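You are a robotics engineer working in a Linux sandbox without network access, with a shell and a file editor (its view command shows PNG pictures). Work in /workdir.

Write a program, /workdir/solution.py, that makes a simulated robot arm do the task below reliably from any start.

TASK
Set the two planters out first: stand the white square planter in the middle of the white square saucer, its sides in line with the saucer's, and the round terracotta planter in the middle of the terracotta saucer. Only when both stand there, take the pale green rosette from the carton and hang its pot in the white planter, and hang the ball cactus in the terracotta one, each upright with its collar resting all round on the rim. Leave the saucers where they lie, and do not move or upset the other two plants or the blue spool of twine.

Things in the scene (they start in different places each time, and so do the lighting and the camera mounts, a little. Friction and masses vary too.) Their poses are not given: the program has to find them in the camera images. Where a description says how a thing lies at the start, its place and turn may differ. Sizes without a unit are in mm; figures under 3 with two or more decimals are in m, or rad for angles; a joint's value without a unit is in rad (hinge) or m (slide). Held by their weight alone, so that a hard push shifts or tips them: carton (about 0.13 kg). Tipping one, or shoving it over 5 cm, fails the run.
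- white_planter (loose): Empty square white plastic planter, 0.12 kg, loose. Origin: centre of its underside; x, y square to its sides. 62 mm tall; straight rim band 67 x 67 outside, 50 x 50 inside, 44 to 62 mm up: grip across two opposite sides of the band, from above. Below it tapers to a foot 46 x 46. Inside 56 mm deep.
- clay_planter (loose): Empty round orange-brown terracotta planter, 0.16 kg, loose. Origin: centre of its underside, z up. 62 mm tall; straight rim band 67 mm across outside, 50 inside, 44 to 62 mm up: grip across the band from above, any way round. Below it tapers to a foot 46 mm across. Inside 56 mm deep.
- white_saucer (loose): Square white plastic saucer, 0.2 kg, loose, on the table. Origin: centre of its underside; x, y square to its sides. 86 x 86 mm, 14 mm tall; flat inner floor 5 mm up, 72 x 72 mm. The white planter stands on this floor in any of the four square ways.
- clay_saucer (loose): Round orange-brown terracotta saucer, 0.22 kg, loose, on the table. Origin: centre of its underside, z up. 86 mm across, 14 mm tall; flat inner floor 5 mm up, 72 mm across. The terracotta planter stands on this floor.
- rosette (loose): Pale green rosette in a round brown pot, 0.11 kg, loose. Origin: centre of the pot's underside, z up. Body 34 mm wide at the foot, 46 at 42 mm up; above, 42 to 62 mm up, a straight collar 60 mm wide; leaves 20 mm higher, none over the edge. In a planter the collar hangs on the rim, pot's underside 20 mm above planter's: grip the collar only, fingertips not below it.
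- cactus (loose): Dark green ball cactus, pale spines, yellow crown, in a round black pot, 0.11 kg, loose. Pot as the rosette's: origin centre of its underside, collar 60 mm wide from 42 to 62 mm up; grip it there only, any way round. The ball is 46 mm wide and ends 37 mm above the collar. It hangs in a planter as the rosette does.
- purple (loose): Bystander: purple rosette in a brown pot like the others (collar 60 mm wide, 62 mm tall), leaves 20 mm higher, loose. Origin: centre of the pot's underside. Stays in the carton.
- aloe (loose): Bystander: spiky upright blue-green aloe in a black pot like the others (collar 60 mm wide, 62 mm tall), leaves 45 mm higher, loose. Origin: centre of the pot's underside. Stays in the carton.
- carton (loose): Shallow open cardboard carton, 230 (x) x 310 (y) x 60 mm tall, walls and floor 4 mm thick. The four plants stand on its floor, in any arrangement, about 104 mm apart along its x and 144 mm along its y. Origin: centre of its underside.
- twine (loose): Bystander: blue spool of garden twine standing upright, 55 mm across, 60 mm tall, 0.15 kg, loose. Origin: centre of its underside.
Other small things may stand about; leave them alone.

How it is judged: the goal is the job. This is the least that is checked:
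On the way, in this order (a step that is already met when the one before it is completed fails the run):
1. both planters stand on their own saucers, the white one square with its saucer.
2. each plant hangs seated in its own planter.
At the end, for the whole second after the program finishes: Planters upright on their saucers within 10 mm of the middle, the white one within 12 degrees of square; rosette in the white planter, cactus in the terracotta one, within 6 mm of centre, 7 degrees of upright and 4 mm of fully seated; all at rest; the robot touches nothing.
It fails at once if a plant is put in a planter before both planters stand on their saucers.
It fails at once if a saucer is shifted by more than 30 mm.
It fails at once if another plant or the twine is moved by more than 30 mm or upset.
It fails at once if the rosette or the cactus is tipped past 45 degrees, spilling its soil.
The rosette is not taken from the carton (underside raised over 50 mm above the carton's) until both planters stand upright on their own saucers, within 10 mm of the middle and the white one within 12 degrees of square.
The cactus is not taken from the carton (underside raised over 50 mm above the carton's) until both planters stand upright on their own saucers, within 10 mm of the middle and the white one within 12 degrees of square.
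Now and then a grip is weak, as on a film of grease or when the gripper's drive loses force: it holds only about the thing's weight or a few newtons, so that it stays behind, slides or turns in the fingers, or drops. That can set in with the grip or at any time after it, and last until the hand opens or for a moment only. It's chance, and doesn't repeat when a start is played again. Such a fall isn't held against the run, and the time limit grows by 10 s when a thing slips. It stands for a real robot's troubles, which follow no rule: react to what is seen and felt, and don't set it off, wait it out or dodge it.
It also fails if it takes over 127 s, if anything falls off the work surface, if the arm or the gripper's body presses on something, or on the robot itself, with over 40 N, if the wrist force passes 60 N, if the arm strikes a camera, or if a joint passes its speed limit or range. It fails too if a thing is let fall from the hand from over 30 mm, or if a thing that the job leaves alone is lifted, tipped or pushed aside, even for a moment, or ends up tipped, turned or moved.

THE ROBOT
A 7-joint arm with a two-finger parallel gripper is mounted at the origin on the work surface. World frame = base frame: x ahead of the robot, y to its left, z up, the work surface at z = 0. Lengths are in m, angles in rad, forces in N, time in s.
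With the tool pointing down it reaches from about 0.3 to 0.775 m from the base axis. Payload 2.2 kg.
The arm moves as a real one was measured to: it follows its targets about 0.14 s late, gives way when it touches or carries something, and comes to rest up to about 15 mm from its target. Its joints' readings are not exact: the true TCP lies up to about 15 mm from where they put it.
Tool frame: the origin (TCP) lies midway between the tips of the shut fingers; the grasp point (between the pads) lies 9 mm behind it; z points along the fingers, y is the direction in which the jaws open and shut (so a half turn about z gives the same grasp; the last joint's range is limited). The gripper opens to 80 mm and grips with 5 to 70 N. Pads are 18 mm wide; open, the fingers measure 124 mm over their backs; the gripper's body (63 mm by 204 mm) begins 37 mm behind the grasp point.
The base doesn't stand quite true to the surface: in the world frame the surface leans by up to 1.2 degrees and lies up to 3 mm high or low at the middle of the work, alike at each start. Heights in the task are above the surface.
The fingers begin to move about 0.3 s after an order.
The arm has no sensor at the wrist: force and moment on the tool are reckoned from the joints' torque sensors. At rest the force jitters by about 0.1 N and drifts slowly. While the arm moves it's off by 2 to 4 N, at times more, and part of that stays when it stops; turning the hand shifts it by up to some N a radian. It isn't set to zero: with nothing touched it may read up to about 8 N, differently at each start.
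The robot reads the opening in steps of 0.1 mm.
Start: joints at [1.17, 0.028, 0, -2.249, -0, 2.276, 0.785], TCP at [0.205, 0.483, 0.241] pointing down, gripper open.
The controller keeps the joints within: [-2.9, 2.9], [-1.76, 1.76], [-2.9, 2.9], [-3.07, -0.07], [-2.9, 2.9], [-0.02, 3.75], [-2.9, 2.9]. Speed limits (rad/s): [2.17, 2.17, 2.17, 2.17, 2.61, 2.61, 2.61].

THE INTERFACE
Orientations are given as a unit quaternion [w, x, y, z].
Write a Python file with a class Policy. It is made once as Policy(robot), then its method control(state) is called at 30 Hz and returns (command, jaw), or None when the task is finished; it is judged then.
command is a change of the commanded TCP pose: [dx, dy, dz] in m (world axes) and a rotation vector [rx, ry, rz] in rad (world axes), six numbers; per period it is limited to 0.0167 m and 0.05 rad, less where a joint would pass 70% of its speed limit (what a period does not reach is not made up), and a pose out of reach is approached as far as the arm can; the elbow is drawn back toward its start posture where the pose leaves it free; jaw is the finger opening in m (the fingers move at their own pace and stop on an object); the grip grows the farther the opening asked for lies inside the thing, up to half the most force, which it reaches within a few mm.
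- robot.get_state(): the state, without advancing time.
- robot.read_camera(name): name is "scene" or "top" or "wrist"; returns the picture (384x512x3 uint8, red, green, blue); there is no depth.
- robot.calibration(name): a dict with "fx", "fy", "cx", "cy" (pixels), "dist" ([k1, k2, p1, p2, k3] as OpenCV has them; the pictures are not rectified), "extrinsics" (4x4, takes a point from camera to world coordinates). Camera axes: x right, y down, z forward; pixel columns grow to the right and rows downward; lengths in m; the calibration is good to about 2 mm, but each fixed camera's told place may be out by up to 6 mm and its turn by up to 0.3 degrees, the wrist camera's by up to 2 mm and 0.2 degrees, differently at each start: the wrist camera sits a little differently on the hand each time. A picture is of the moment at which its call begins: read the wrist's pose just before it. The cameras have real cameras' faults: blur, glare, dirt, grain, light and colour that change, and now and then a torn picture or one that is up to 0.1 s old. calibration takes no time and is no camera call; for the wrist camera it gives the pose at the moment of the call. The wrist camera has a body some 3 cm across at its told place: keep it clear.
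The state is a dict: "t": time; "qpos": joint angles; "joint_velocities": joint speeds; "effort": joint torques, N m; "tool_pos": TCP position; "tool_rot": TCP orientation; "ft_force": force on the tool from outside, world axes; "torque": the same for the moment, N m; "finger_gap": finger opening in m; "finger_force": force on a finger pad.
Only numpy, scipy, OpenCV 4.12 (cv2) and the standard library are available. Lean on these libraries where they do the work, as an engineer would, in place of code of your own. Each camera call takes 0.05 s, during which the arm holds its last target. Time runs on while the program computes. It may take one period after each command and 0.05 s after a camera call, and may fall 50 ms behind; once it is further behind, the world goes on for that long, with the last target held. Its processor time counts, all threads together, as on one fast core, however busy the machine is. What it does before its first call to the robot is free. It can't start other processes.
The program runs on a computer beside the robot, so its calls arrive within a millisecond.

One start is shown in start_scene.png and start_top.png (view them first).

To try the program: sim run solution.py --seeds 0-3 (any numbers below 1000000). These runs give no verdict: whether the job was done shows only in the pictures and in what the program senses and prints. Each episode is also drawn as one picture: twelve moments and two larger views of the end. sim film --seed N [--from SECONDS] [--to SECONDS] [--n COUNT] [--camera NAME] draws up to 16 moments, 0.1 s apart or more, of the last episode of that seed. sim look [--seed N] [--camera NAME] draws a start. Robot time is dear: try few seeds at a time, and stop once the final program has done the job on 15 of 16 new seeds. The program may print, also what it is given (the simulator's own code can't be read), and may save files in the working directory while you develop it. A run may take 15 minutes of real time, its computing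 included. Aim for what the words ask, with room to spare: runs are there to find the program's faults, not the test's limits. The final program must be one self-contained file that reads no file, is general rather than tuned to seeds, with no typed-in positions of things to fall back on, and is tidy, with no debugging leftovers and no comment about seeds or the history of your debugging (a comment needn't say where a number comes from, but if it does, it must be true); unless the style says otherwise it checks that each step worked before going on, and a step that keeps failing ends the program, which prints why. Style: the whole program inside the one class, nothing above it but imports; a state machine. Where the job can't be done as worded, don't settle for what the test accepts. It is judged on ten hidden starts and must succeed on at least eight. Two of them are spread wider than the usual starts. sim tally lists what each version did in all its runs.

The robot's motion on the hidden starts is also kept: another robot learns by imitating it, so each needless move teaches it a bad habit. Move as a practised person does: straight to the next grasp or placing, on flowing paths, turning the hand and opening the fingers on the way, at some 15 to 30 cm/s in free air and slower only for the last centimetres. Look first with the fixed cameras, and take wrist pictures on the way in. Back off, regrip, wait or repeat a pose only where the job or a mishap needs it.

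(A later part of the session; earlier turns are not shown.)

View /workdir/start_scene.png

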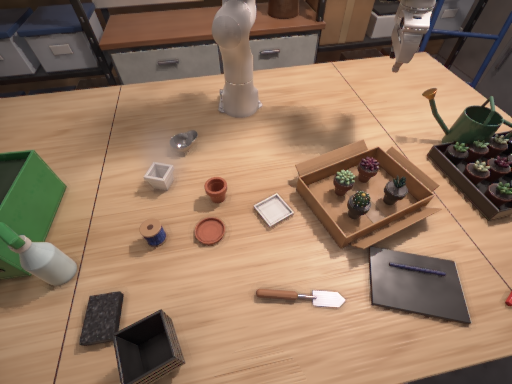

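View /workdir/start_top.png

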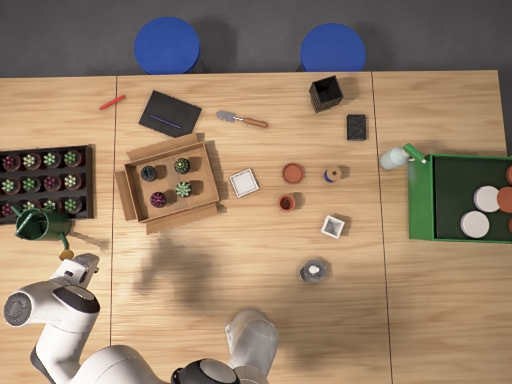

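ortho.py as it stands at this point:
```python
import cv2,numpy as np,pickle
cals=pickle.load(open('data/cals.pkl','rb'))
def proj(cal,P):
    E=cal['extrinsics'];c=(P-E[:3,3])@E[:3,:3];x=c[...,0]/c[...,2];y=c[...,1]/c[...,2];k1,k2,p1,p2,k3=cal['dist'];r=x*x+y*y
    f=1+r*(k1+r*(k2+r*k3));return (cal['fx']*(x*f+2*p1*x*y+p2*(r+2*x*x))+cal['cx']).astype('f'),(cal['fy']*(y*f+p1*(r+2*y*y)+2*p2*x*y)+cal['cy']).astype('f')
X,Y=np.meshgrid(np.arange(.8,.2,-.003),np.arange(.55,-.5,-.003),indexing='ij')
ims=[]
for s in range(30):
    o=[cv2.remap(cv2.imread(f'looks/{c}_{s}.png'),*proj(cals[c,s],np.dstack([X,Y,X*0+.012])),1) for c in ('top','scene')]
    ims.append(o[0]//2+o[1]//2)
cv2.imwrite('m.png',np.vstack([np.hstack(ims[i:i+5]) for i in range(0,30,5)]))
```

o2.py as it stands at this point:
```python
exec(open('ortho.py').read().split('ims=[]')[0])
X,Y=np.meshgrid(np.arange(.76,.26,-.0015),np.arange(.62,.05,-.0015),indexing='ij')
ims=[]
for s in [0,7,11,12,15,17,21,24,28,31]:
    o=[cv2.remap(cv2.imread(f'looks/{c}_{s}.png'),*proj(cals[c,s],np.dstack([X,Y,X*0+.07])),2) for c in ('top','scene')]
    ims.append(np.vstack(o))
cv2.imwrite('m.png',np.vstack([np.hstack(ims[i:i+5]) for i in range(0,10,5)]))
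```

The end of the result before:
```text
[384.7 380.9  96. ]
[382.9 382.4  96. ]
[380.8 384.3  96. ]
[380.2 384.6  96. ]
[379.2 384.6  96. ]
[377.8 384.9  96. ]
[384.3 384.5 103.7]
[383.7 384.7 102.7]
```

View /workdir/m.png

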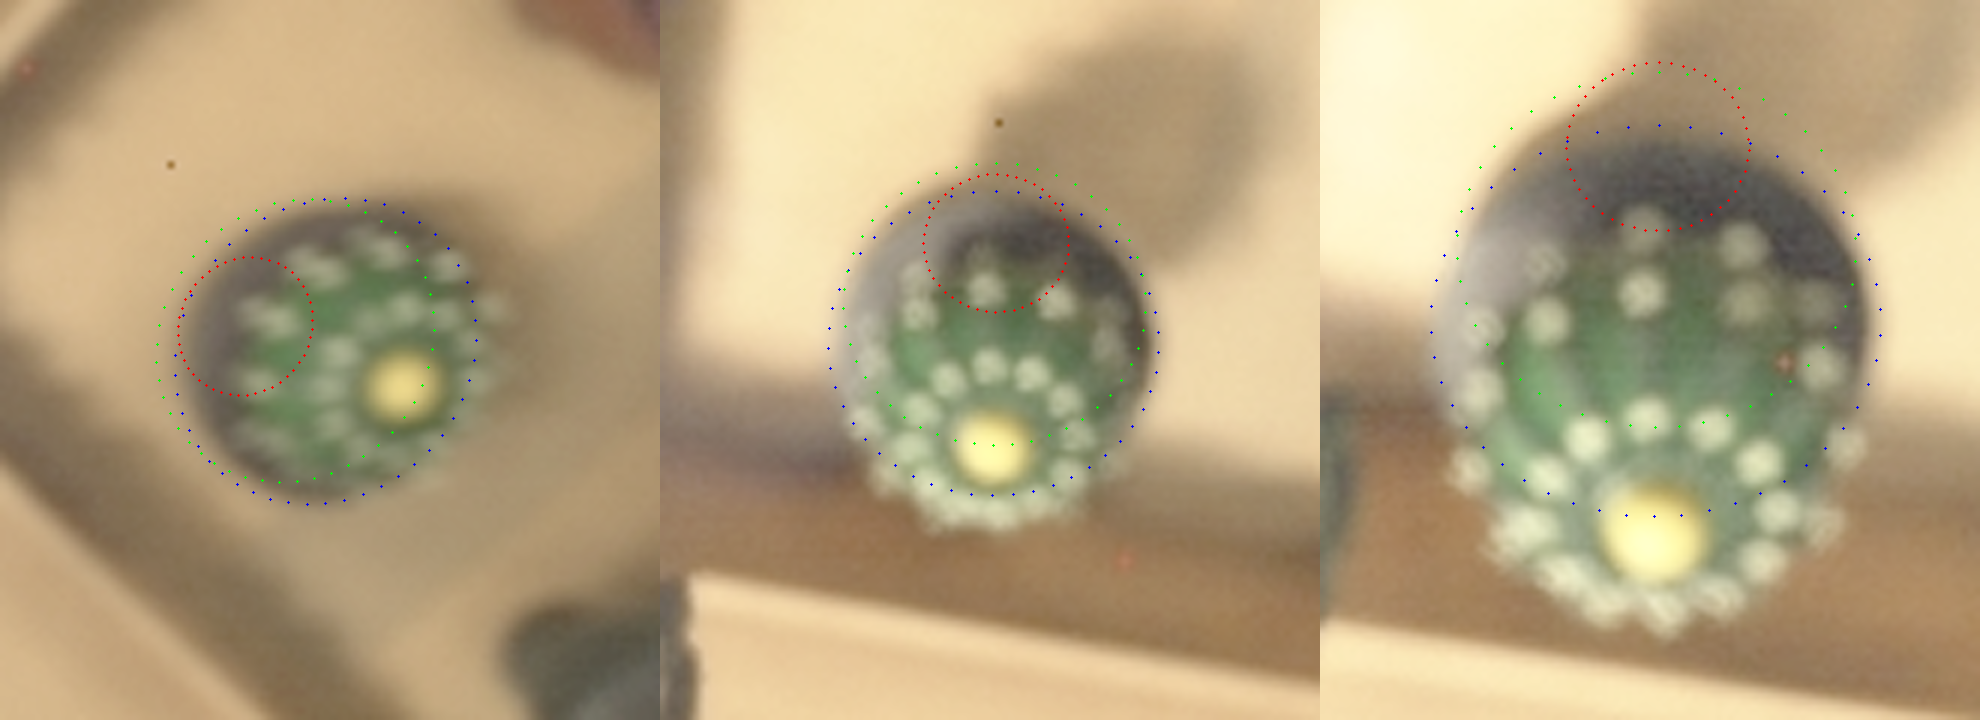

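```bash
cd /workdir; cat > solution.py <<'E'
from collections import deque

import cv2
import numpy as np
from scipy.optimize import linear_sum_assignment
from scipy.spatial.transform import Rotation


class Policy:
    """Stands two planters on their saucers, then hangs a plant in each.

    A state machine: each `state_*` method runs once a period and returns the next state.

        survey -> reach -> grip -> carry -> release -> check -> reach ... -> leave -> done

    A lost or badly placed thing leads through `search` back to `reach`; a step that keeps
    failing leads to `failed`. The fixed cameras give a rough map. The wrist camera then fits
    each thing's outline in the arm's own coordinates, which cancels the joints' errors.
    A pose is (x, y, z, yaw), in m and rad; a thing's z is that of its underside.
    """

    # Each thing to be moved: its target, its underside's height above the target's, the width
    # across the grip, the opening around it and the fingertips' height above its underside.
    # The cactus is held high on its collar, so that its crown clears the gripper's body.
    JOBS = {
        "white_planter": dict(target="white_saucer", seat=0.005, width=0.067, jaw=0.080, tips=0.048),
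        "clay_planter": dict(target="clay_saucer", seat=0.005, width=0.067, jaw=0.080, tips=0.048),
        "rosette": dict(target="white_planter", seat=0.020, width=0.060, jaw=0.078, tips=0.049),
        "cactus": dict(target="clay_planter", seat=0.020, width=0.060, jaw=0.078, tips=0.0555),
    }
    # Radius and height of the cylinder that holds each thing.
    SIZES = {
        "white_saucer": (0.055, 0.014), "clay_saucer": (0.043, 0.014),
        "white_planter": (0.045, 0.062), "clay_planter": (0.034, 0.062),
        "rosette": (0.030, 0.082), "cactus": (0.030, 0.099),
        "purple": (0.030, 0.082), "aloe": (0.030, 0.107), "twine": (0.034, 0.060),
    }
    CARTON = (0.113, 0.153, 0.060)  # half length, half width, height of the walls
    CARTON_FLOOR = 0.004

    # Looks in the fixed cameras: the height they are seen at, and nested bands of
    # (half width, colour), the colour as in `colours` and relative to the surroundings.
    LOOKS = {
        "white_saucer": (0.012, [(0.043, (0.05, -0.22, -0.37)), (0.034, (0.14, -0.25, -0.40))]),
        "clay_saucer": (0.012, [(0.043, (-0.26, 0.62, 0.25)), (0.034, (-0.14, 0.60, 0.20))]),
        "white_planter": (0.062, [(0.0335, (0.16, -0.24, -0.40)), (0.024, (-0.16, -0.19, -0.39))]),
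        "clay_planter": (0.062, [(0.0335, (-0.13, 0.50, 0.17)), (0.024, (-0.58, 0.97, 0.37))]),
        "rosette": (0.072, [(0.029, (0.08, -0.72, -0.29))]),
        "cactus": (0.072, [(0.029, (-0.17, -0.52, -0.20))]),
        "purple": (0.072, [(0.029, (-0.21, 0.45, -0.47))]),
        "aloe": (0.072, [(0.029, (-0.24, -0.52, -0.54))]),
        "twine": (0.008, [(0.025, (-0.35, -0.60, -1.20))]),
    }
    # The plants, and weights on (brightness, redness, yellowness, speckle) that tell them apart.
    PLANTS = {
        "rosette": (3, -0.5, 0, 0), "cactus": (0, -0.5, 1.5, 4),
        "purple": (0, 1.5, -0.5, 0), "aloe": (-1, -0.5, -0.5, -4),
    }
    # Outlines for the wrist camera: rings of (half width, height where the side is hidden,
    # height where it faces the camera, channel of `contrast` that is higher inside the ring).
    RINGS = {
        "white_saucer": [(0.043, 0.014, 0.007, 0)],
        "clay_saucer": [(0.043, 0.014, 0.0, 0)],
        "white_planter": [(0.0335, 0.062, 0.062, 0), (0.025, 0.062, 0.062, 1)],
        "clay_planter": [(0.0335, 0.062, 0.044, 0), (0.025, 0.062, 0.062, 1)],
        "rosette": [(0.028, 0.072, 0.072, 0)],
        "cactus": [(0.030, 0.062, 0.062, 0), (0.005, 0.098, 0.098, 1)],
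    }
    # The hand as boxes in the tool frame: centre x, half x, centre |y|, half y, height above the tips.
    HAND = [(0, 0.010, 0.046, 0.008, 0.0), (0, 0.012, 0.050, 0.012, 0.022),
            (0, 0.032, 0.0, 0.102, 0.046), (0.060, 0.026, 0.0, 0.028, 0.072)]

    CELL = 0.004            # of the map
    SPEED = 0.28            # across
    CLIMB = 0.20            # up and down
    CREEP = 0.025           # for the last millimetres
    ACCEL = 1.0
    TURN = 1.1
    MARGIN = 0.025          # kept above whatever is passed over
    TOUCH = 5.0             # N
    ATTEMPTS = 4            # for each thing
    PATIENCE = 12.0         # s in one state

    def __init__(self, robot):
        cv2.setNumThreads(1)
        self.robot = robot
        self.gx, self.gy = np.meshgrid(np.arange(0.10, 0.90, self.CELL, dtype=np.float32),
                                       np.arange(-0.76, 0.76, self.CELL, dtype=np.float32), indexing="ij")
        self.in_reach = abs(np.hypot(self.gx, self.gy) - 0.54) < 0.27
        self.to_linear = (255 * (np.arange(256) / 255) ** 2.2).astype(np.float32)
        self.state, self.entered, self.reason = "survey", 0.0, ""
        self.pose = {}                  # best estimate of each thing
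        self.fixtures = np.zeros((0, 4))  # carton walls and clutter, as discs (x, y, radius, top)
        self.todo, self.attempts = [], 0
        self.held = None                # pose of the held thing relative to the hand
        self.jaw = 0.08
        self.ref = None                 # where the hand should be now
        self.vel = np.zeros(4)
        self.bias = np.zeros(6)         # added to the reference to take out the arm's sag
        self.trail = deque(maxlen=30)
        self.forces = deque(maxlen=12)
        self.last_picture = -1.0

    def control(self, state):
        self.sense(state)
        if self.ref is None:
            self.ref = np.r_[self.tcp, self.yaw]
            self.sent, self.sent_at = (self.tcp.copy(), self.rot), self.now
        following = getattr(self, "state_" + self.state)()
        if following == self.state and self.now - self.entered > self.PATIENCE:
            following = self.fail(f"stuck in '{self.state}' with {self.todo[:1]}")
        if following != self.state:
            self.state, self.entered = following, self.now
        return None if self.state == "done" else (self.command(), self.jaw)

    # ------------------------------------------------------------------ states

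    def state_survey(self):
        """Maps the table from the fixed cameras and orders the jobs."""
        missing = self.make_map(self.fixed_views())
        if missing:
            self.attempts += 1
            return self.fail(f"cannot find the {missing}") if self.attempts >= self.ATTEMPTS else "survey"

        def length(order):
            stops = [self.tcp] + [self.pose[n] for name in order for n in (name, self.JOBS[name]["target"])]
            return np.linalg.norm(np.diff([p[:2] for p in stops], axis=0), axis=1).sum()

        planters = ["white_planter", "clay_planter"]
        self.todo = min(planters + ["rosette", "cactus"], planters[::-1] + ["rosette", "cactus"], key=length)
        self.attempts = 0
        return self.start_reach()

    def state_reach(self):
        """Flies to the thing and comes down around it, refining its pose on the way."""
        name, job = self.job()
        self.track(name)
        goal = self.goal_for(name, job["tips"])
        self.fly(goal, over=self.pose[name][2] + min(self.SIZES[name][1], 0.082), ignore=name)
        above = self.tcp[2] - goal[2]
        if self.unseen():
            return self.retry(f"cannot see the {name} from above")
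        if self.touching(above < 0.035, 1.4 * self.TOUCH):
            if above > 0.005:
                return self.retry(f"the hand met something above the {name}")
            self.stop(lift=0.002)
        elif above > 0.003 or not self.centred(goal, 0.003):
            return "reach"
        self.jaw = job["width"] - 0.010
        return "grip"

    def state_grip(self):
        """Shuts the fingers and checks that they hold something of the right width."""
        name, job = self.job()
        if self.rest_force is None:
            self.hold()
        else:
            self.fly(self.goal_for(name, job["tips"]), over=-1.0, ignore=name)
        if self.squeeze > 15 and abs(self.gap - job["width"]) < 0.003:
            offset = self.rot.inv().apply(self.pose[name][:3] - self.tcp)
            self.held = np.array([offset[0], 0.0, offset[2], 0.0])
            self.grip_gap, self.grips = self.gap, deque([self.held], maxlen=3)
            self.start_move(job["target"], self.place_yaw, known=job["target"] in self.JOBS)
            return "carry"
        if self.now - self.entered > 1.2:
            return self.retry(f"no firm grip on the {name}")
        return "grip"

    def state_carry(self):
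        """Carries the thing over and lowers it until it is felt to stand."""
        name, job = self.job()
        if self.gap < self.grip_gap - 0.004:
            return self.retry(f"the {name} slipped out of the fingers")
        target = job["target"]
        self.track(target, in_hand=name)
        goal = self.goal_for(target, job["seat"])
        goal[:3] -= self.rot.apply(self.held[:3])
        above = self.tcp[2] - goal[2]
        self.fly(goal, over=self.pose[target][2] + self.SIZES[target][1], ignore=target, press=0.012)
        if self.unseen():
            return self.fail(f"cannot see the {target} from above")
        if self.touching(above < 0.06 and self.centred(goal, 0.015), self.TOUCH) or above < -0.009:
            self.stop()
            self.pose[name] = np.r_[self.tcp + self.rot.apply(self.held[:3]), self.yaw]
            self.jaw = job["jaw"]
            return "release"
        return "carry"

    def state_release(self):
        """Waits for the fingers to come clear."""
        name, job = self.job()
        self.hold()
        if self.gap < job["width"] + 0.005:
            return "release"
        self.held = None
        self.start_move(name, self.ref[3], known=True)
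        return "check"

    def state_check(self):
        """Looks at the placed thing while the hand rises from it."""
        name, job = self.job()
        top = self.pose[name][2] + self.SIZES[name][1]
        self.rise(top + self.MARGIN + 0.02)
        if self.now - self.last_picture > 0.1:
            self.measure(name, self.picture())
        if len(self.fits) >= 2 and self.placed(name):
            self.todo.pop(0)
            self.attempts = 0
            return self.start_reach() if self.todo else "leave"
        if self.now - self.entered > 1.2:
            return self.retry(f"the {name} does not sit right on the {job['target']}")
        return "check"

    def state_search(self):
        """After a mishap: lets go, rises and finds the thing again."""
        name, job = self.job()
        self.jaw = job["jaw"]
        if self.gap < job["jaw"] - 0.004 and self.now - self.entered < 0.8:
            self.hold()
            return "search"
        height = max(0.15, self.pose[name][2] + self.SIZES[name][1] + 0.04)
        self.rise(height)
        if self.tcp[2] < height - 0.01 or abs(self.vel).max() > 0.03:
            return "search"
        if self.refind(name):
            return self.start_reach()
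        if self.now - self.entered > 4.0:
            return self.fail(f"the {name} is not standing anywhere in sight")
        return "search"

    def state_leave(self):
        """Lifts the hand clear of the last plant."""
        height = self.pose["cactus"][2] + self.SIZES["cactus"][1] + 0.04
        self.rise(height)
        return "done" if self.tcp[2] > height - 0.01 else "leave"

    def state_failed(self):
        """Brings the arm to rest and says why."""
        self.hold()
        if self.now - self.entered < 0.5:
            return "failed"
        print("Gave up:", self.reason)
        return "done"

    # ------------------------------------------------------------------ transitions

    def job(self):
        return self.todo[0], self.JOBS[self.todo[0]]

    def start_reach(self):
        name, job = self.job()
        self.jaw = job["jaw"]
        grip_yaw, self.place_yaw = self.choose_yaws(name)
        self.start_move(name, grip_yaw)
        return "reach"

    def start_move(self, name, yaw, known=False):
        """Begins to track `name`; it is `known` if the hand itself has put it there."""
        self.goal_yaw, self.origin = yaw, self.ref.copy()
        self.fits, self.prior, self.known = [], self.pose[name].copy(), known
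        self.rest_force = self.hovering_since = None

    def retry(self, reason):
        print(f"{self.now:.1f} s: {reason}")
        self.attempts += 1
        if self.attempts >= self.ATTEMPTS:
            return self.fail(f"{reason}, after {self.attempts} attempts")
        self.held = None
        self.ref[2] = max(self.ref[2], self.tcp[2])
        return "search"

    def fail(self, reason):
        self.reason = reason
        return "failed"

    def placed(self, name):
        job = self.JOBS[name]
        off = self.pose[name] - self.pose[job["target"]]
        square = name != "white_planter" or abs(self.wrap(off[3], np.pi / 2)) < np.radians(8)
        return square and np.hypot(*off[:2]) < 0.007 and abs(off[2] - job["seat"]) < 0.008

    # ------------------------------------------------------------------ motion

    @staticmethod
    def wrap(angle, period=2 * np.pi):
        return (angle + period / 2) % period - period / 2

    @staticmethod
    def ramp(value, low, high):
        return float(np.clip((value - low) / (high - low), 0, 1))

    def sense(self, state):
        self.now, self.tcp = state["t"], np.asarray(state["tool_pos"])
        self.rot = Rotation.from_quat(state["tool_rot"], scalar_first=True)
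        ahead = self.rot.apply([1, 0, 0])
        self.yaw = np.arctan2(ahead[1], ahead[0])
        if self.ref is not None:
            self.yaw = self.ref[3] + self.wrap(self.yaw - self.ref[3])
            self.dt = np.clip(self.now - self.sent_at, 1 / 30, 0.09)
        self.gap, self.squeeze = state["finger_gap"], state["finger_force"]
        self.forces.append(state["ft_force"][2])

    def goal_for(self, name, height):
        """The hand's pose `height` above a thing's underside, square to it if that matters."""
        x, y, z, yaw = self.pose[name]
        turn = self.wrap(yaw - self.goal_yaw, np.pi / 2) if self.todo[0] == "white_planter" else 0.0
        return np.array([x, y, z + height, self.goal_yaw + turn])

    def centred(self, goal, tolerance):
        return np.hypot(*(goal[:2] - self.tcp[:2])) < tolerance and abs(goal[3] - self.yaw) < 15 * tolerance

    def touching(self, armed, threshold):
        """Whether the upward force has grown by `threshold` since the descent was `armed`."""
        forces = list(self.forces)
        if not armed:
            self.rest_force = None
            return False
        if self.rest_force is None:
            self.rest_force = np.median(forces)
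        self.rest_force += 0.04 * np.clip(forces[-1] - self.rest_force, -2, 2)
        return min(forces[-2:]) - self.rest_force > threshold

    def stop(self, lift=0.0):
        """Ends a descent at the height where the hand is."""
        self.ref[2], self.vel[:], self.rest_force = self.tcp[2] + lift, 0.0, None

    def steer(self, wanted):
        """Moves the reference on by one step, at a velocity that changes smoothly."""
        change = np.asarray(wanted) - self.vel
        change[:2] *= min(1.0, self.ACCEL * self.dt / (np.hypot(*change[:2]) + 1e-9))
        limits = np.array([self.ACCEL, 4.0]) * self.dt
        change[2:] = np.clip(change[2:], -limits, limits)
        self.vel += change
        self.ref += self.vel * self.dt

    def hold(self):
        self.steer(np.zeros(4))

    def rise(self, height):
        self.steer([0, 0, np.clip(5 * (height - self.ref[2]), 0, 0.7 * self.CLIMB), 0])

    def fly(self, goal, over, ignore, press=0.0):
        """One step along an arc that clears everything and ends straight down on `goal`.

        The hand and its load stay above the height `over` until the goal has been seen and the
        hand is over it. The descent creeps on for `press` beyond the goal, feeling for contact.
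        """
        hang = 0.0 if self.held is None else self.held[2]
        to_go = goal[:2] - self.ref[:2]
        distance, turn = np.hypot(*to_go), goal[3] - self.ref[3]
        heading = to_go / (distance + 1e-9)
        gone = np.hypot(*(self.ref[:2] - self.origin[:2]))

        # Height needed here and ahead: each obstacle is a plateau with sloping sides.
        along = np.linspace(0, distance, 20)
        path = self.ref[:2] + along[:, None] * heading
        discs = self.obstacles((ignore, self.todo[0]) if hang else (ignore,))
        apart = np.linalg.norm(path[:, None] - discs[:, :2], axis=2) - discs[:, 2]
        floor = (discs[:, 3] - 2.0 * np.maximum(apart - 0.065, 0)).max(axis=1)
        floor = np.maximum(floor, 0.03) + hang + self.MARGIN
        if not hang and gone < 0.10:
            floor[0] = max(floor[0], self.origin[2] + 0.03) if self.origin[2] < 0.1 else floor[0]
        hover = over + hang + 0.016
        clear = max((floor - 0.4 * along).max(), hover + 0.008)
        cruise = clear + 0.03 * self.ramp(distance, 0.02, 0.14)

        # Near the goal the allowed height falls off like a funnel.
        miss = max(np.hypot(*(goal[:2] - self.tcp[:2])), 0.04 * abs(goal[3] - self.yaw))
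        funnel = hover + 3.0 * max(distance - 0.006, 0.04 * abs(turn) - 0.006, 0)
        height = min(cruise, funnel)
        if self.seen():
            height -= (hover - goal[2] + press) * (1 - self.ramp(miss, 0.004, 0.010))
            if self.ref[2] < hover and miss < 0.010:
                height = min(height, self.ref[2])
        above = self.ref[2] - goal[2]
        sink = min(self.CLIMB, self.CREEP + 2.2 * max(above - 0.006, 0))
        if distance > 0.10:
            sink = min(sink, max(self.ref[2] - height, 0) * self.SPEED / (distance - 0.05) + 0.01)
        climb = np.clip(7 * (height - self.ref[2]), -sink, self.CLIMB)

        # Go across only when high enough, and time the turn to end with the travel.
        free = self.ramp(self.ref[2] - min(clear, funnel), -0.045, -0.010) if distance > 0.015 else 1.0
        speed = min(self.SPEED, np.sqrt(self.ACCEL * distance), 5.5 * distance)
        speed = min(speed, max(distance * self.TURN / (abs(turn) + 1e-9), 0.6 * speed))
        rate = min(self.TURN, 5 * abs(turn), abs(turn) * 1.5 * self.SPEED / max(distance - 0.04, 0.01))
        radius = np.hypot(*path.T)
        k = radius.argmin()
        if 0 < k < len(path) - 1 and radius[k] < 0.34:
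            heading = heading + path[k] / radius[k] * (0.34 - radius[k]) / max(along[k], 0.08)
            heading /= np.hypot(*heading)
        self.steer([*(free * speed * heading), climb, free * rate * np.sign(turn)])

    def command(self):
        """The change of commanded pose, corrected for where the arm trails or sags."""
        self.trail.append((self.now, *self.ref))
        trail = np.array(self.trail)
        moments = self.now - np.array([0.14, 0.20, 0.28])
        due = np.array([np.interp(moments, trail[:, 0], column).mean() for column in trail.T[1:]])

        def pointing_down(yaw):
            return Rotation.from_euler("xz", [np.pi, yaw])

        if self.state not in ("survey", "release", "failed"):
            error = np.r_[due[:3] - self.tcp, (pointing_down(due[3]) * self.rot.inv()).as_rotvec()]
            gain = np.array([2.5, 2.5, 2.5, 1.5, 1.5, 1.5])
            if self.state == "grip" and self.squeeze > 2:
                gain[:] = 0
            if self.state == "carry" and self.rest_force is not None:
                gain[2] = 1.0
            limit = np.array([0.02, 0.02, 0.02, 0.05, 0.05, 0.08])
            self.bias = np.clip(self.bias + gain * self.dt * np.clip(error, -limit / 3, limit / 3), -limit, limit)

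        position, rotation = self.sent
        shift = self.ref[:3] + self.bias[:3] - position
        twist = (Rotation.from_rotvec(self.bias[3:]) * pointing_down(self.ref[3]) * rotation.inv()).as_rotvec()
        shift *= min(1.0, 0.016 / (np.linalg.norm(shift) + 1e-12))
        twist *= min(1.0, 0.049 / (np.linalg.norm(twist) + 1e-12))
        self.sent, self.sent_at = (position + shift, Rotation.from_rotvec(twist) * rotation), self.now
        return np.r_[shift, twist]

    # ------------------------------------------------------------------ clearance

    def obstacles(self, ignore):
        """Everything but the things in `ignore`, as discs (x, y, radius, top)."""
        things = [(*pose[:2], self.SIZES[name][0], pose[2] + self.SIZES[name][1])
                  for name, pose in self.pose.items() if name not in ignore]
        return np.vstack([things, self.fixtures])

    def crowding(self, point, yaws, ignore):
        """For each yaw, a cost that grows as the open hand at `point` comes near anything."""
        discs = self.obstacles(ignore)
        discs = discs[np.hypot(*(discs[:, :2] - point[:2]).T) < 0.22]
        dx, dy = (discs[:, :2] - point[:2]).T
        cos, sin = np.cos(yaws)[:, None], np.sin(yaws)[:, None]
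        x, y = cos * dx + sin * dy, abs(cos * dy - sin * dx)
        room = np.full(len(yaws), 0.1)
        for cx, hx, cy, hy, up in self.HAND:
            beside = np.hypot(np.maximum(abs(x - cx) - hx, 0), np.maximum(abs(y - cy) - hy, 0)) - discs[:, 2]
            room = np.minimum(room, np.maximum(beside, 1.5 * (point[2] + up - discs[:, 3])).min(axis=1, initial=0.1))
        return 5 * np.logaddexp(0, (0.008 - room) / 0.005)

    def choose_yaws(self, name):
        """The yaws for gripping and placing that leave room and need the least turning."""
        job = self.JOBS[name]
        options = []
        for thing, height in ((name, job["tips"]), (job["target"], job["seat"] + job["tips"])):
            pose = self.pose[thing]
            bearing = np.arctan2(pose[1], pose[0])
            if name == "white_planter":
                yaws = pose[3] + np.arange(-6, 7) * np.pi / 2
            else:
                yaws = self.ref[3] + np.radians(np.arange(-300, 300, 6))
            yaws = yaws[abs(yaws - bearing - 0.3) < 2.1]  # keeps the last joint well within its range
            cost = self.crowding(pose[:3] + [0, 0, height], yaws, (name, thing)) + 0.1 * (yaws - bearing) ** 2
            options.append((yaws, cost))
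        (grip, grip_cost), (place, place_cost) = options
        cost = (grip_cost + 0.5 * abs(grip - self.ref[3]))[:, None] + place_cost + 0.5 * abs(place - grip[:, None])
        i, j = np.unravel_index(cost.argmin(), cost.shape)
        return grip[i], place[j]

    # ------------------------------------------------------------------ fixed cameras

    @staticmethod
    def project(cal, x, y, z):
        """Pixel columns and rows of world points."""
        pose = cal["extrinsics"].tolist()
        x, y, z = x - pose[0][3], y - pose[1][3], z - pose[2][3]
        u, v, depth = (x * pose[0][k] + y * pose[1][k] + z * pose[2][k] for k in range(3))
        u, v = u / np.maximum(depth, 0.01), v / np.maximum(depth, 0.01)
        k1, k2, p1, p2, k3 = map(float, cal["dist"])
        r2 = np.minimum(u * u + v * v, 2.0)
        radial = 1 + r2 * (k1 + r2 * (k2 + r2 * k3))
        return (float(cal["fx"]) * (u * radial + 2 * p1 * u * v + p2 * (r2 + 2 * u * u)) + float(cal["cx"]),
                float(cal["fy"]) * (v * radial + 2 * p2 * u * v + p1 * (r2 + 2 * v * v)) + float(cal["cy"]))

    @staticmethod
    def colours(image):
        """Brightness, redness and yellowness on a log scale, so that lighting only shifts them."""
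        log = cv2.log(image.astype(np.float32) + (0.12 * float(np.median(image[::8, ::8])) + 1))
        return cv2.transform(log, np.float32([[0.17, 0.17, 0.17], [2, -2, 0], [0.75, 0.75, -1.5]]))

    def fixed_views(self):
        return [(self.colours(self.robot.read_camera(name)), self.robot.calibration(name))
                for name in ("top", "scene")]

    def plan_view(self, view, height):
        """A picture laid out on the map, true for whatever lies at `height`."""
        image, cal = view
        return cv2.remap(image, *self.project(cal, self.gx, self.gy, float(height)), cv2.INTER_LINEAR,
                         borderMode=cv2.BORDER_REPLICATE)

    def from_point(self, point):
        return np.hypot(self.gx - point[0], self.gy - point[1])

    def peak(self, score):
        cell = np.unravel_index(score.argmax(), score.shape)
        return np.array([self.gx[cell], self.gy[cell]], float), float(score[cell])

    def likeness(self, plan, name, yaw=0.0):
        """Correlation of a plan view with a thing's looks."""
        bands, square = self.LOOKS[name][1], name.startswith("white")
        half = int(np.ceil(bands[0][0] * (1.35 if square else 1) / self.CELL)) + 2
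        size = 2 * half + 1
        axis = (np.arange(4 * size) - 2 * size + 0.5) * self.CELL / 4
        turned = (axis[:, None] + 1j * axis) * np.exp(-1j * yaw)
        radius = np.maximum(abs(turned.real), abs(turned.imag)) if square else abs(turned)
        template = np.zeros(radius.shape + (3,), np.float32)
        for outer, colour in bands:
            template[radius < outer] = colour
        template = cv2.GaussianBlur(cv2.resize(template, (size, size), interpolation=cv2.INTER_AREA), (0, 0), 0.6)
        return np.pad(cv2.matchTemplate(plan, template, cv2.TM_CCOEFF_NORMED), half)

    def find(self, views, name, allowed):
        """Where the views agree best on a thing: its pose and the score."""
        plans = [self.plan_view(view, self.LOOKS[name][0]) for view in views]
        found = []
        for yaw in np.arange(8) * np.pi / 16 if name.startswith("white") else [0.0]:
            first, *others = (self.likeness(plan, name, yaw) for plan in plans)
            score = first + sum(0.3 * other + 0.7 * cv2.dilate(other, np.ones((5, 5))) for other in others)
            point, value = self.peak(score * allowed / len(plans))
            found.append((np.r_[point, 0.0, yaw], value))
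        return max(found, key=lambda item: item[1])

    def find_carton(self, views, near):
        """Centre and yaw of the rectangle of edges, at the walls' height, around the cell `near`."""
        edges = 0
        for view in views:
            bright = self.plan_view(view, self.CARTON[2])[..., 0]
            gx, gy = cv2.Sobel(bright, -1, 0, 1, ksize=1), cv2.Sobel(bright, -1, 1, 0, ksize=1)
            edges = edges + np.dstack([gx * gx - gy * gy, 2 * gx * gy]) / (gx * gx + gy * gy + 0.04 ** 2)[..., None]
        edges = cv2.GaussianBlur(edges, (0, 0), 1.0)
        a, b, half = round(self.CARTON[0] / self.CELL), round(self.CARTON[1] / self.CELL), 68
        found = []
        for yaw in np.radians(np.arange(-90, 90, 2)):
            cos, sin = np.cos(yaw), np.sin(yaw)
            warp = np.float32([[cos, sin, near[1] - half * (cos + sin)], [-sin, cos, near[0] - half * (cos - sin)]])
            turned = cv2.warpAffine(edges, warp, (2 * half + 1,) * 2, flags=cv2.INTER_LINEAR | cv2.WARP_INVERSE_MAP)
            across = turned @ np.float32([np.cos(2 * yaw), np.sin(2 * yaw)])
            long, short = cv2.blur(across, (2 * b + 1, 1))[:, b:-b], -cv2.blur(across, (1, 2 * a + 1))[a:-a]
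            score = long[:-2 * a] + long[2 * a:] + short[:, :-2 * b] + short[:, 2 * b:]
            i, j = np.unravel_index(score.argmax(), score.shape)
            column, row = warp @ [j + b, i + a, 1]
            found.append((score[i, j], self.gx[0, 0] + row * self.CELL + 1j * (self.gy[0, 0] + column * self.CELL), yaw))
        return max(found, key=lambda item: item[0])[1:]

    def find_plants(self, views, score):
        """Takes the four best plant-like spots and names them; returns the weakest score."""
        plans = self.plan_view(views[0], 0.075), self.plan_view(views[1], 0.085)
        points, traits = [], []
        for _ in self.PLANTS:
            point, value = self.peak(score)
            radius = self.from_point(point)
            score = score * (radius > 0.06)
            top, side = (np.r_[p[radius < 0.021].mean(axis=0), p[radius < 0.021, 0].std()] for p in plans)
            points.append(point)
            traits.append(top + 0.5 * side)
        _, order = linear_sum_assignment(np.array(list(self.PLANTS.values())) @ np.array(traits).T, maximize=True)
        for name, k in zip(self.PLANTS, order):
            self.pose[name] = np.r_[points[k], self.CARTON_FLOOR, 0.0]
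        return value

    def find_clutter(self, views, allowed):
        """Other things, as discs: columns of space that neither camera sees the table through."""
        masks = []
        for image, cal in views:
            table = np.median(self.plan_view((image, cal), 0.0)[self.in_reach][::16], axis=0)
            bright, red, yellow = cv2.split(cv2.GaussianBlur(image, (0, 0), 1.0) - table)
            masks.append((((np.hypot(red, yellow) > 0.33) | (bright < -0.45)).astype(np.uint8), cal))
        solid, height = allowed.astype(np.uint8), np.zeros(self.gx.shape)
        for level in (0.02, 0.05, 0.08, 0.11, 0.14):
            solid = solid & self.plan_view(masks[0], level) & self.plan_view(masks[1], level)
            solid = cv2.morphologyEx(solid, cv2.MORPH_OPEN, np.ones((3, 3)))
            height[solid > 0] = level + 0.02
        discs = np.dstack([self.gx, self.gy, np.full(height.shape, 2 * self.CELL), height])[::3, ::3]
        return discs[(discs[..., 3] > 0) & (np.hypot(discs[..., 0], discs[..., 1]) > 0.2)]

    def make_map(self, views):
        """Finds everything on the table; returns the name of a thing that is missing, if any."""
        top = self.plan_view(views[0], self.LOOKS["rosette"][0])
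        plants = [self.likeness(top, name) * self.in_reach for name in self.PLANTS]
        together = cv2.blur(sum(cv2.dilate(score, np.ones((41, 41))) for score in plants) * self.in_reach, (15, 15))
        centre, yaw = self.find_carton(views, np.unravel_index(together.argmax(), together.shape))
        local = (self.gx + 1j * self.gy - centre) * np.exp(-1j * yaw)
        outside = np.maximum(abs(local.real) - self.CARTON[0], abs(local.imag) - self.CARTON[1])
        if self.find_plants(views, np.max(plants, axis=0) * (outside < -0.028)) < 0.4:
            return "four plants"

        free = outside > 0.025
        for name in ("white_saucer", "clay_saucer", "white_planter", "clay_planter"):
            self.pose[name], score = self.find(views, name, free & self.in_reach)
            if score < 0.45:
                return name
            free &= self.from_point(self.pose[name]) > 0.06
        self.pose["twine"], _ = self.find(views[1:], "twine", free & self.in_reach)

        rim = abs(outside) <= self.CELL / 2
        walls = [(x, y, 0.004, self.CARTON[2]) for x, y in zip(self.gx[rim][::2], self.gy[rim][::2])]
        free &= (outside > 0.06) & (self.from_point(self.tcp) > 0.15)
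        self.fixtures = np.vstack([walls, self.find_clutter(views, free)])
        return None

    # ------------------------------------------------------------------ wrist camera

    def picture(self):
        self.last_picture = self.now
        cal = self.robot.calibration("wrist")
        return self.robot.read_camera("wrist"), cal

    def pixels(self, cal, points):
        return np.stack(self.project(cal, points[..., 0], points[..., 1], points[..., 2]), axis=-1)

    @staticmethod
    def ring(square=False, count=48):
        """Points on a ring of half width 1, and their outward normals, as complex numbers."""
        if square:
            normals = np.repeat(1j ** np.arange(4), count // 4)
            return normals * (1 + 1j * np.tile(np.linspace(-0.8, 0.8, count // 4), 4)), normals
        normals = np.exp(2j * np.pi * np.arange(count) / count)
        return normals, normals

    @staticmethod
    def in_space(flat, height):
        return np.c_[flat.real, flat.imag, np.broadcast_to(height, flat.shape)]

    def outline(self, name, pose, camera):
        """A thing's edge points relative to its origin, with their tangents and channels."""
        unit, normals = (v * np.exp(1j * pose[3]) for v in self.ring(name.startswith("white")))
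        eye = complex(*(camera[:2] - pose[:2]))
        points, tangents, channels = [], [], []
        for half, hidden, facing, channel in self.RINGS[name]:
            keep = np.ones(len(unit), bool)
            if name == "cactus" and channel == 0:  # the ball hides the collar's far side
                keep = (normals.conj() * eye).real > -0.2 * abs(eye)
            height = np.where(((eye - half * unit) * normals.conj()).real > 0, facing, hidden)
            points.append(self.in_space(half * unit, height)[keep])
            tangents.append(self.in_space(1j * normals, 0.0)[keep])
            channels.append(np.full(keep.sum(), channel))
        return np.vstack(points), np.vstack(tangents), np.concatenate(channels)

    def open_view(self, cal, in_hand):
        """Mask of the wrist picture that is not covered by the hand or the thing `in_hand`."""
        parts = [[(x, side * (self.gap / 2 + y), z) for x in (-0.012, 0.012)
                  for y, z in ((-0.002, 0.002), (0.014, 0.002), (-0.002, -0.046), (0.026, -0.046))]
                 for side in (-1, 1)]
        parts.append([(x, y, -0.046) for x in (-0.01, 0.034) for y in (-0.102, 0.102)])
        if in_hand:
            square, half = in_hand.startswith("white"), self.JOBS[in_hand]["width"] / 2 + 0.003
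            unit = np.array([1 + 1j, 1 - 1j, -1 + 1j, -1 - 1j]) if square else self.ring(count=16)[0]
            rings = [(half - 0.010, 0.0), (half, 0.042), (half, 0.075)]
            parts.append(np.vstack([self.in_space(r * unit, -z) for r, z in rings]) + self.held[:3])
        mask = np.zeros((384, 512), np.uint8)
        mask[4:-4, 4:-4] = 255
        for part in parts:
            corners = self.pixels(cal, self.rot.apply(part) + self.tcp).astype(np.int32)
            cv2.fillConvexPoly(mask, cv2.convexHull(corners), 0)
        return mask

    def contrast(self, name, image, cal, pose):
        """Two channels in which a thing's rings stand out, scaled by the colour around it."""
        image = cv2.medianBlur(image, 3)
        image = image.astype(np.float32) if name == "rosette" else cv2.LUT(image, self.to_linear)
        image = cv2.GaussianBlur(image, (0, 0), 1.0)
        around = self.pixels(cal, self.in_space(0.06 * self.ring()[0], 0.0) + pose[:3]).astype(int)
        ground = np.median(image[around[:, 1].clip(0, 299), around[:, 0].clip(0, 511)], axis=0) + 1
        if name == "rosette":
            return self.leaf_hull(cv2.transform(image, np.float32([[-0.7, 1, -0.3]] / ground)), cal, pose)
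        dark = (-1 / 3, -1 / 3, -1 / 3)
        weights = {"white": [(-1, -1, 2), dark], "clay": [(3, -3, 0), dark],
                   "cactus": [ground / ground[0] * (-2, 1, 1), (1, 0, 0)]}[name.split("_")[0]]
        return cv2.transform(image, np.float32(np.array(weights) / ground / 2.2))

    def leaf_hull(self, green, cal, pose):
        """The filled convex hull of the green leaves at `pose`."""
        hull = np.zeros(green.shape, np.float32)
        rim = self.pixels(cal, self.in_space(0.045 * self.ring()[0], 0.072) + pose[:3]).astype(np.int32)
        near = cv2.fillConvexPoly(np.zeros(green.shape, np.uint8), rim, 1) > 0
        level = np.percentile(green[near], 95) if near.any() else 0.0
        if level > 0.08:
            leaves = cv2.morphologyEx((green > 0.4 * level).astype(np.uint8), cv2.MORPH_CLOSE, np.ones((5, 5)))
            labels = cv2.connectedComponents(leaves)[1]
            plant = labels == np.bincount(labels[near])[1:].argmax() + 1
            cv2.fillConvexPoly(hull, cv2.convexHull(cv2.findNonZero(plant.astype(np.uint8))), 1)
        return cv2.GaussianBlur(hull, (0, 0), 2.0)[..., None].repeat(2, axis=2)

    def fit(self, name, shot, guess, window, in_hand=None):
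        """Fits a thing's outline within `window` of `guess`: (pose, covariance), or None."""
        image, cal = shot
        field, mask = self.contrast(name, image, cal, guess), self.open_view(cal, in_hand)
        pose = np.array(guess, float)

        def edges():
            points, tangents, channels = self.outline(name, pose, cal["extrinsics"][:3, 3])
            at = self.pixels(cal, points + pose[:3])
            normals = (self.pixels(cal, points + pose[:3] + 1e-4 * tangents) - at)[:, ::-1] * [-1, 1]
            return points, channels, at, normals / np.linalg.norm(normals, axis=1, keepdims=True)

        def strength(spots, normals, channels):
            inner, outer, visible = (cv2.remap(layer, (spots + step * normals[:, None]).astype(np.float32), None,
                                               cv2.INTER_LINEAR) for layer, step in ((field, -1), (field, 1), (mask, 0)))
            return (inner - outer)[np.arange(len(channels)), :, channels] / 2 * (visible > 250), visible > 250

        points, channels, at, normals = edges()
        steps = np.arange(-window, window + 0.001, 0.002)
        shifts = np.stack(np.meshgrid(steps, steps, [0.0]), axis=-1).reshape(-1, 3)
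        middle = pose[:3] + points.mean(axis=0)
        spots = at[:, None] + self.pixels(cal, middle + shifts) - self.pixels(cal, middle)
        pose[:3] += shifts[np.tanh(strength(spots, normals, channels)[0] / 0.05).sum(axis=0).argmax()]

        start, prior = pose.copy(), np.diag(np.array([0.02, 0.02, 0.015, 0.2]) ** -2)
        for span in (8.0, 5.0, 3.5, 3.5):
            points, channels, at, normals = edges()
            steps, rows = np.arange(-span, span + 0.1, 0.5), np.arange(len(at))
            edge, visible = strength(at[:, None] + normals[:, None] * steps[:, None], normals, channels)
            k = (edge * np.exp(-0.5 * (steps / span) ** 2)).argmax(axis=1).clip(1, len(steps) - 2)
            for _ in range(2):
                k = (k + np.sign(edge[rows, k + 1] - edge[rows, k - 1]).astype(int)
                     * (np.maximum(edge[rows, k + 1], edge[rows, k - 1]) > edge[rows, k])).clip(1, len(steps) - 2)
            before, best, after = (edge[rows, k + d] for d in (-1, 0, 1))
            visible = visible.all(axis=1)
            found = visible & (best > 0.012) & (best >= np.maximum(before, after))
            residual = steps[k] + found * 0.25 * (before - after) / np.minimum(before - 2 * best + after, -1e-9)
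            moves = np.stack([*(np.broadcast_to(axis, points.shape) for axis in np.eye(3)), np.cross([0, 0, 1], points)])
            jacobian = ((self.pixels(cal, points + pose[:3] + 1e-4 * moves) - at) * normals).sum(axis=2).T / 1e-4
            change = np.zeros(4)
            for scale in (span / 2, span / 3, 1.2, 1.2):
                weight = found * np.minimum(best / 0.04, 1) / (1 + ((residual - jacobian @ change) / scale) ** 2) ** 2 / 4
                information = jacobian.T @ (jacobian * weight[:, None]) + prior
                change = np.linalg.solve(information, jacobian.T @ (weight * residual) + prior @ (start - pose))
            pose += change
        agreeing = (found & (abs(residual - jacobian @ change) < 1.8)).sum()
        if agreeing < max(14, 0.45 * visible.sum()) or abs(pose[2] - guess[2]) > 0.025:
            return None
        return pose, np.linalg.inv(information)

    def measure(self, name, shot, in_hand=None):
        """Adds a picture to the estimate of a thing's pose. Far and fast views count less."""
        window = 0.008 if self.known else 0.014 if self.seen() else 0.036
        found = self.fit(name, shot, self.pose[name], window, in_hand)
        if found is None:
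            return
        self.fits.append((*found, self.tcp.copy(), np.linalg.norm(self.vel[:3])))
        spread = np.array([0.002, 0.002, 0.002, 0.05] if self.known else [0.02, 0.02, 0.012, 0.2])
        poses = np.array([fit[0] for fit in self.fits[-10:]])
        weights = []
        for _, covariance, tcp, speed in self.fits[-10:]:
            moved = np.hypot(*(tcp - self.tcp)[:2]) + 0.3 * abs(tcp[2] - self.tcp[2])
            slack = 0.0004 + 0.03 * moved + 0.004 * speed
            weights.append(np.linalg.inv(covariance + np.diag([slack, slack, slack, 0.01 + 0.2 * moved]) ** 2))
        weights = np.array(weights)
        estimate = np.median(poses[-3:], axis=0)
        for _ in range(4):
            misfit = np.einsum("ni,nij,nj->n", poses - estimate, weights, poses - estimate)
            trusted = weights / (1 + misfit / 6)[:, None, None]
            estimate = np.linalg.solve(trusted.sum(axis=0) + np.diag(spread ** -2),
                                       np.einsum("nij,nj->i", trusted, poses) + self.prior / spread ** 2)
        self.pose[name] = estimate

    def track(self, name, in_hand=None):
        """Takes wrist pictures on the way in, of the goal and of the thing `in_hand`."""
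        near = np.hypot(*(self.pose[name][:2] - self.tcp[:2])) < 0.07
        if not near or self.now - self.last_picture < 0.14 or np.linalg.norm(self.vel[:3]) > 0.19:
            return
        shot = self.picture()
        self.measure(name, shot, in_hand)
        if in_hand:
            guess = np.r_[self.tcp + self.rot.apply(self.held[:3]), self.yaw]
            found = self.fit(in_hand, shot, guess, 0.008)
            if found:
                self.grips.append(np.r_[self.rot.inv().apply(found[0][:3] - self.tcp), 0.0])
                self.held = np.median(self.grips, axis=0)

    def seen(self):
        """Whether the goal is known well enough to go down to it."""
        close = [fit[0] for fit in self.fits if np.hypot(*(fit[2] - self.tcp)[:2]) < 0.04]
        return self.known or (len(close) >= 2 and np.ptp(np.array(close[-2:])[:, :2], axis=0).max() < 0.005)

    def unseen(self):
        """Whether the hand has waited over the goal in vain."""
        if self.seen() or np.linalg.norm(self.vel[:3]) > 0.03:
            self.hovering_since = self.now
        return self.hovering_since is not None and self.now - self.hovering_since > 2.0

    def refind(self, name):
        """Looks for a thing standing around the hand; returns whether it is there."""
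        shot = self.picture()
        allowed = self.from_point(self.tcp) < 0.16
        for other, pose in self.pose.items():
            if other not in (name, self.JOBS[name]["target"]) and self.SIZES[other][1] > 0.02:
                allowed &= self.from_point(pose) > 0.045
        guess, score = self.find([(self.colours(shot[0]), shot[1])], name, allowed)
        found = self.fit(name, shot, guess, 0.02) if score > 0.4 else None
        if found:
            self.pose[name] = found[0]
        return found is not None
E
cat > hook.py <<'E'


_P = Policy
import pickle, time
class Policy(_P):
    def __init__(s, r):
        super().__init__(r); s.L=[]; s.S=[]; s.F=[]; s.fx=[]; s.id=time.time_ns(); s.prev=None
    def fixed_views(s):
        raw=[(s.robot.read_camera(n), s.robot.calibration(n)) for n in ('top','scene')]; s.fx.append(raw)
        return [(s.colours(a),b) for a,b in raw]
    def picture(s):
        sh=super().picture(); s.S.append(dict(t=s.now,im=sh[0],cal=sh[1],st=s.st,state=s.state,held=None if s.held is None else s.held.copy(),vel=s.vel.copy(),job=s.todo[:1])); return sh
    def fit(s,name,shot,guess,window,in_hand=None):
        r=super().fit(name,shot,guess,window,in_hand); s.F.append(dict(i=len(s.S)-1,name=name,guess=np.array(guess),window=window,in_hand=in_hand,res=r)); return r
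    def control(s, st):
        s.st=st
        try: c=super().control(st)
        except Exception:
            import traceback; print(traceback.format_exc()); c=None
        s.L.append(dict(st=st,ref=s.ref.copy(),bias=s.bias.copy(),state=s.state,job=s.todo[:1],pose={k:v.copy() for k,v in s.pose.items()},held=None if s.held is None else s.held.copy(),rest=getattr(s,'rest_force',None),jaw=s.jaw,c=c))
        if c is None:
            pickle.dump(dict(L=s.L,S=s.S,F=s.F,fx=s.fx,fixtures=s.fixtures),open('data/r_%d.pkl'%s.id,'wb')); print('log',s.id)
        return c
E
cat > tmap.py <<'E'
from solution import *
import pickle,time
cals=pickle.load(open('data/cals.pkl','rb'));ims=[]
for s in range(24):
    p=Policy(None);p.tcp=np.array([.205,.483,.24])
    raw=[cv2.imread(f'looks/{c}_{s}.png')[...,::-1].copy() for c in ('top','scene')]
    t=time.time();m=p.make_map([(p.colours(r),cals[c,s]) for r,c in zip(raw,('top','scene'))])
    o=p.plan_view((raw[0],cals['top',s]),.05);px=lambda q:(int(round((q[1]+.76)/.004)),int(round((q[0]-.1)/.004)))
    for f in p.fixtures:cv2.circle(o,px(f),1,(255,0,0) if f[3]>.11 else (255,255,0) if f[3]>.065 else (0,0,255),-1)
    cv2.circle(o,px(p.pose['twine']),9,(0,255,0))
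    print(s,m,len(p.fixtures),'%.2f'%(time.time()-t),end=' | ');ims.append(o[::-1,::-1])
cv2.imwrite('m.png',np.vstack([np.hstack(ims[i:i+4]) for i in range(0,24,4)])[...,::-1])
E
python3 tmap.py
```

View /workdir/m.png

```text
0 None 924 0.67 | 1 None 923 0.72 | 2 None 932 0.59 | 3 None 949 0.94 | 4 None 1066 0.83 | 5 None 895 0.98 | 6 None 1080 0.97 | 7 None 1064 0.67 | 8 None 996 0.64 | 9 None 728 0.60 | 10 None 997 0.82 | 11 None 440 0.81 | 12 None 1085 0.87 | 13 None 1035 0.65 | 14 None 952 0.59 | 15 None 1056 0.69 | 16 None 1040 0.73 | 17 None 971 0.65 | 18 None 1018 0.86 | 19 None 1038 0.88 | 20 None 1114 0.94 | 21 None 1005 0.84 | 22 None 954 0.66 | 23 None 1020 0.97 |
```

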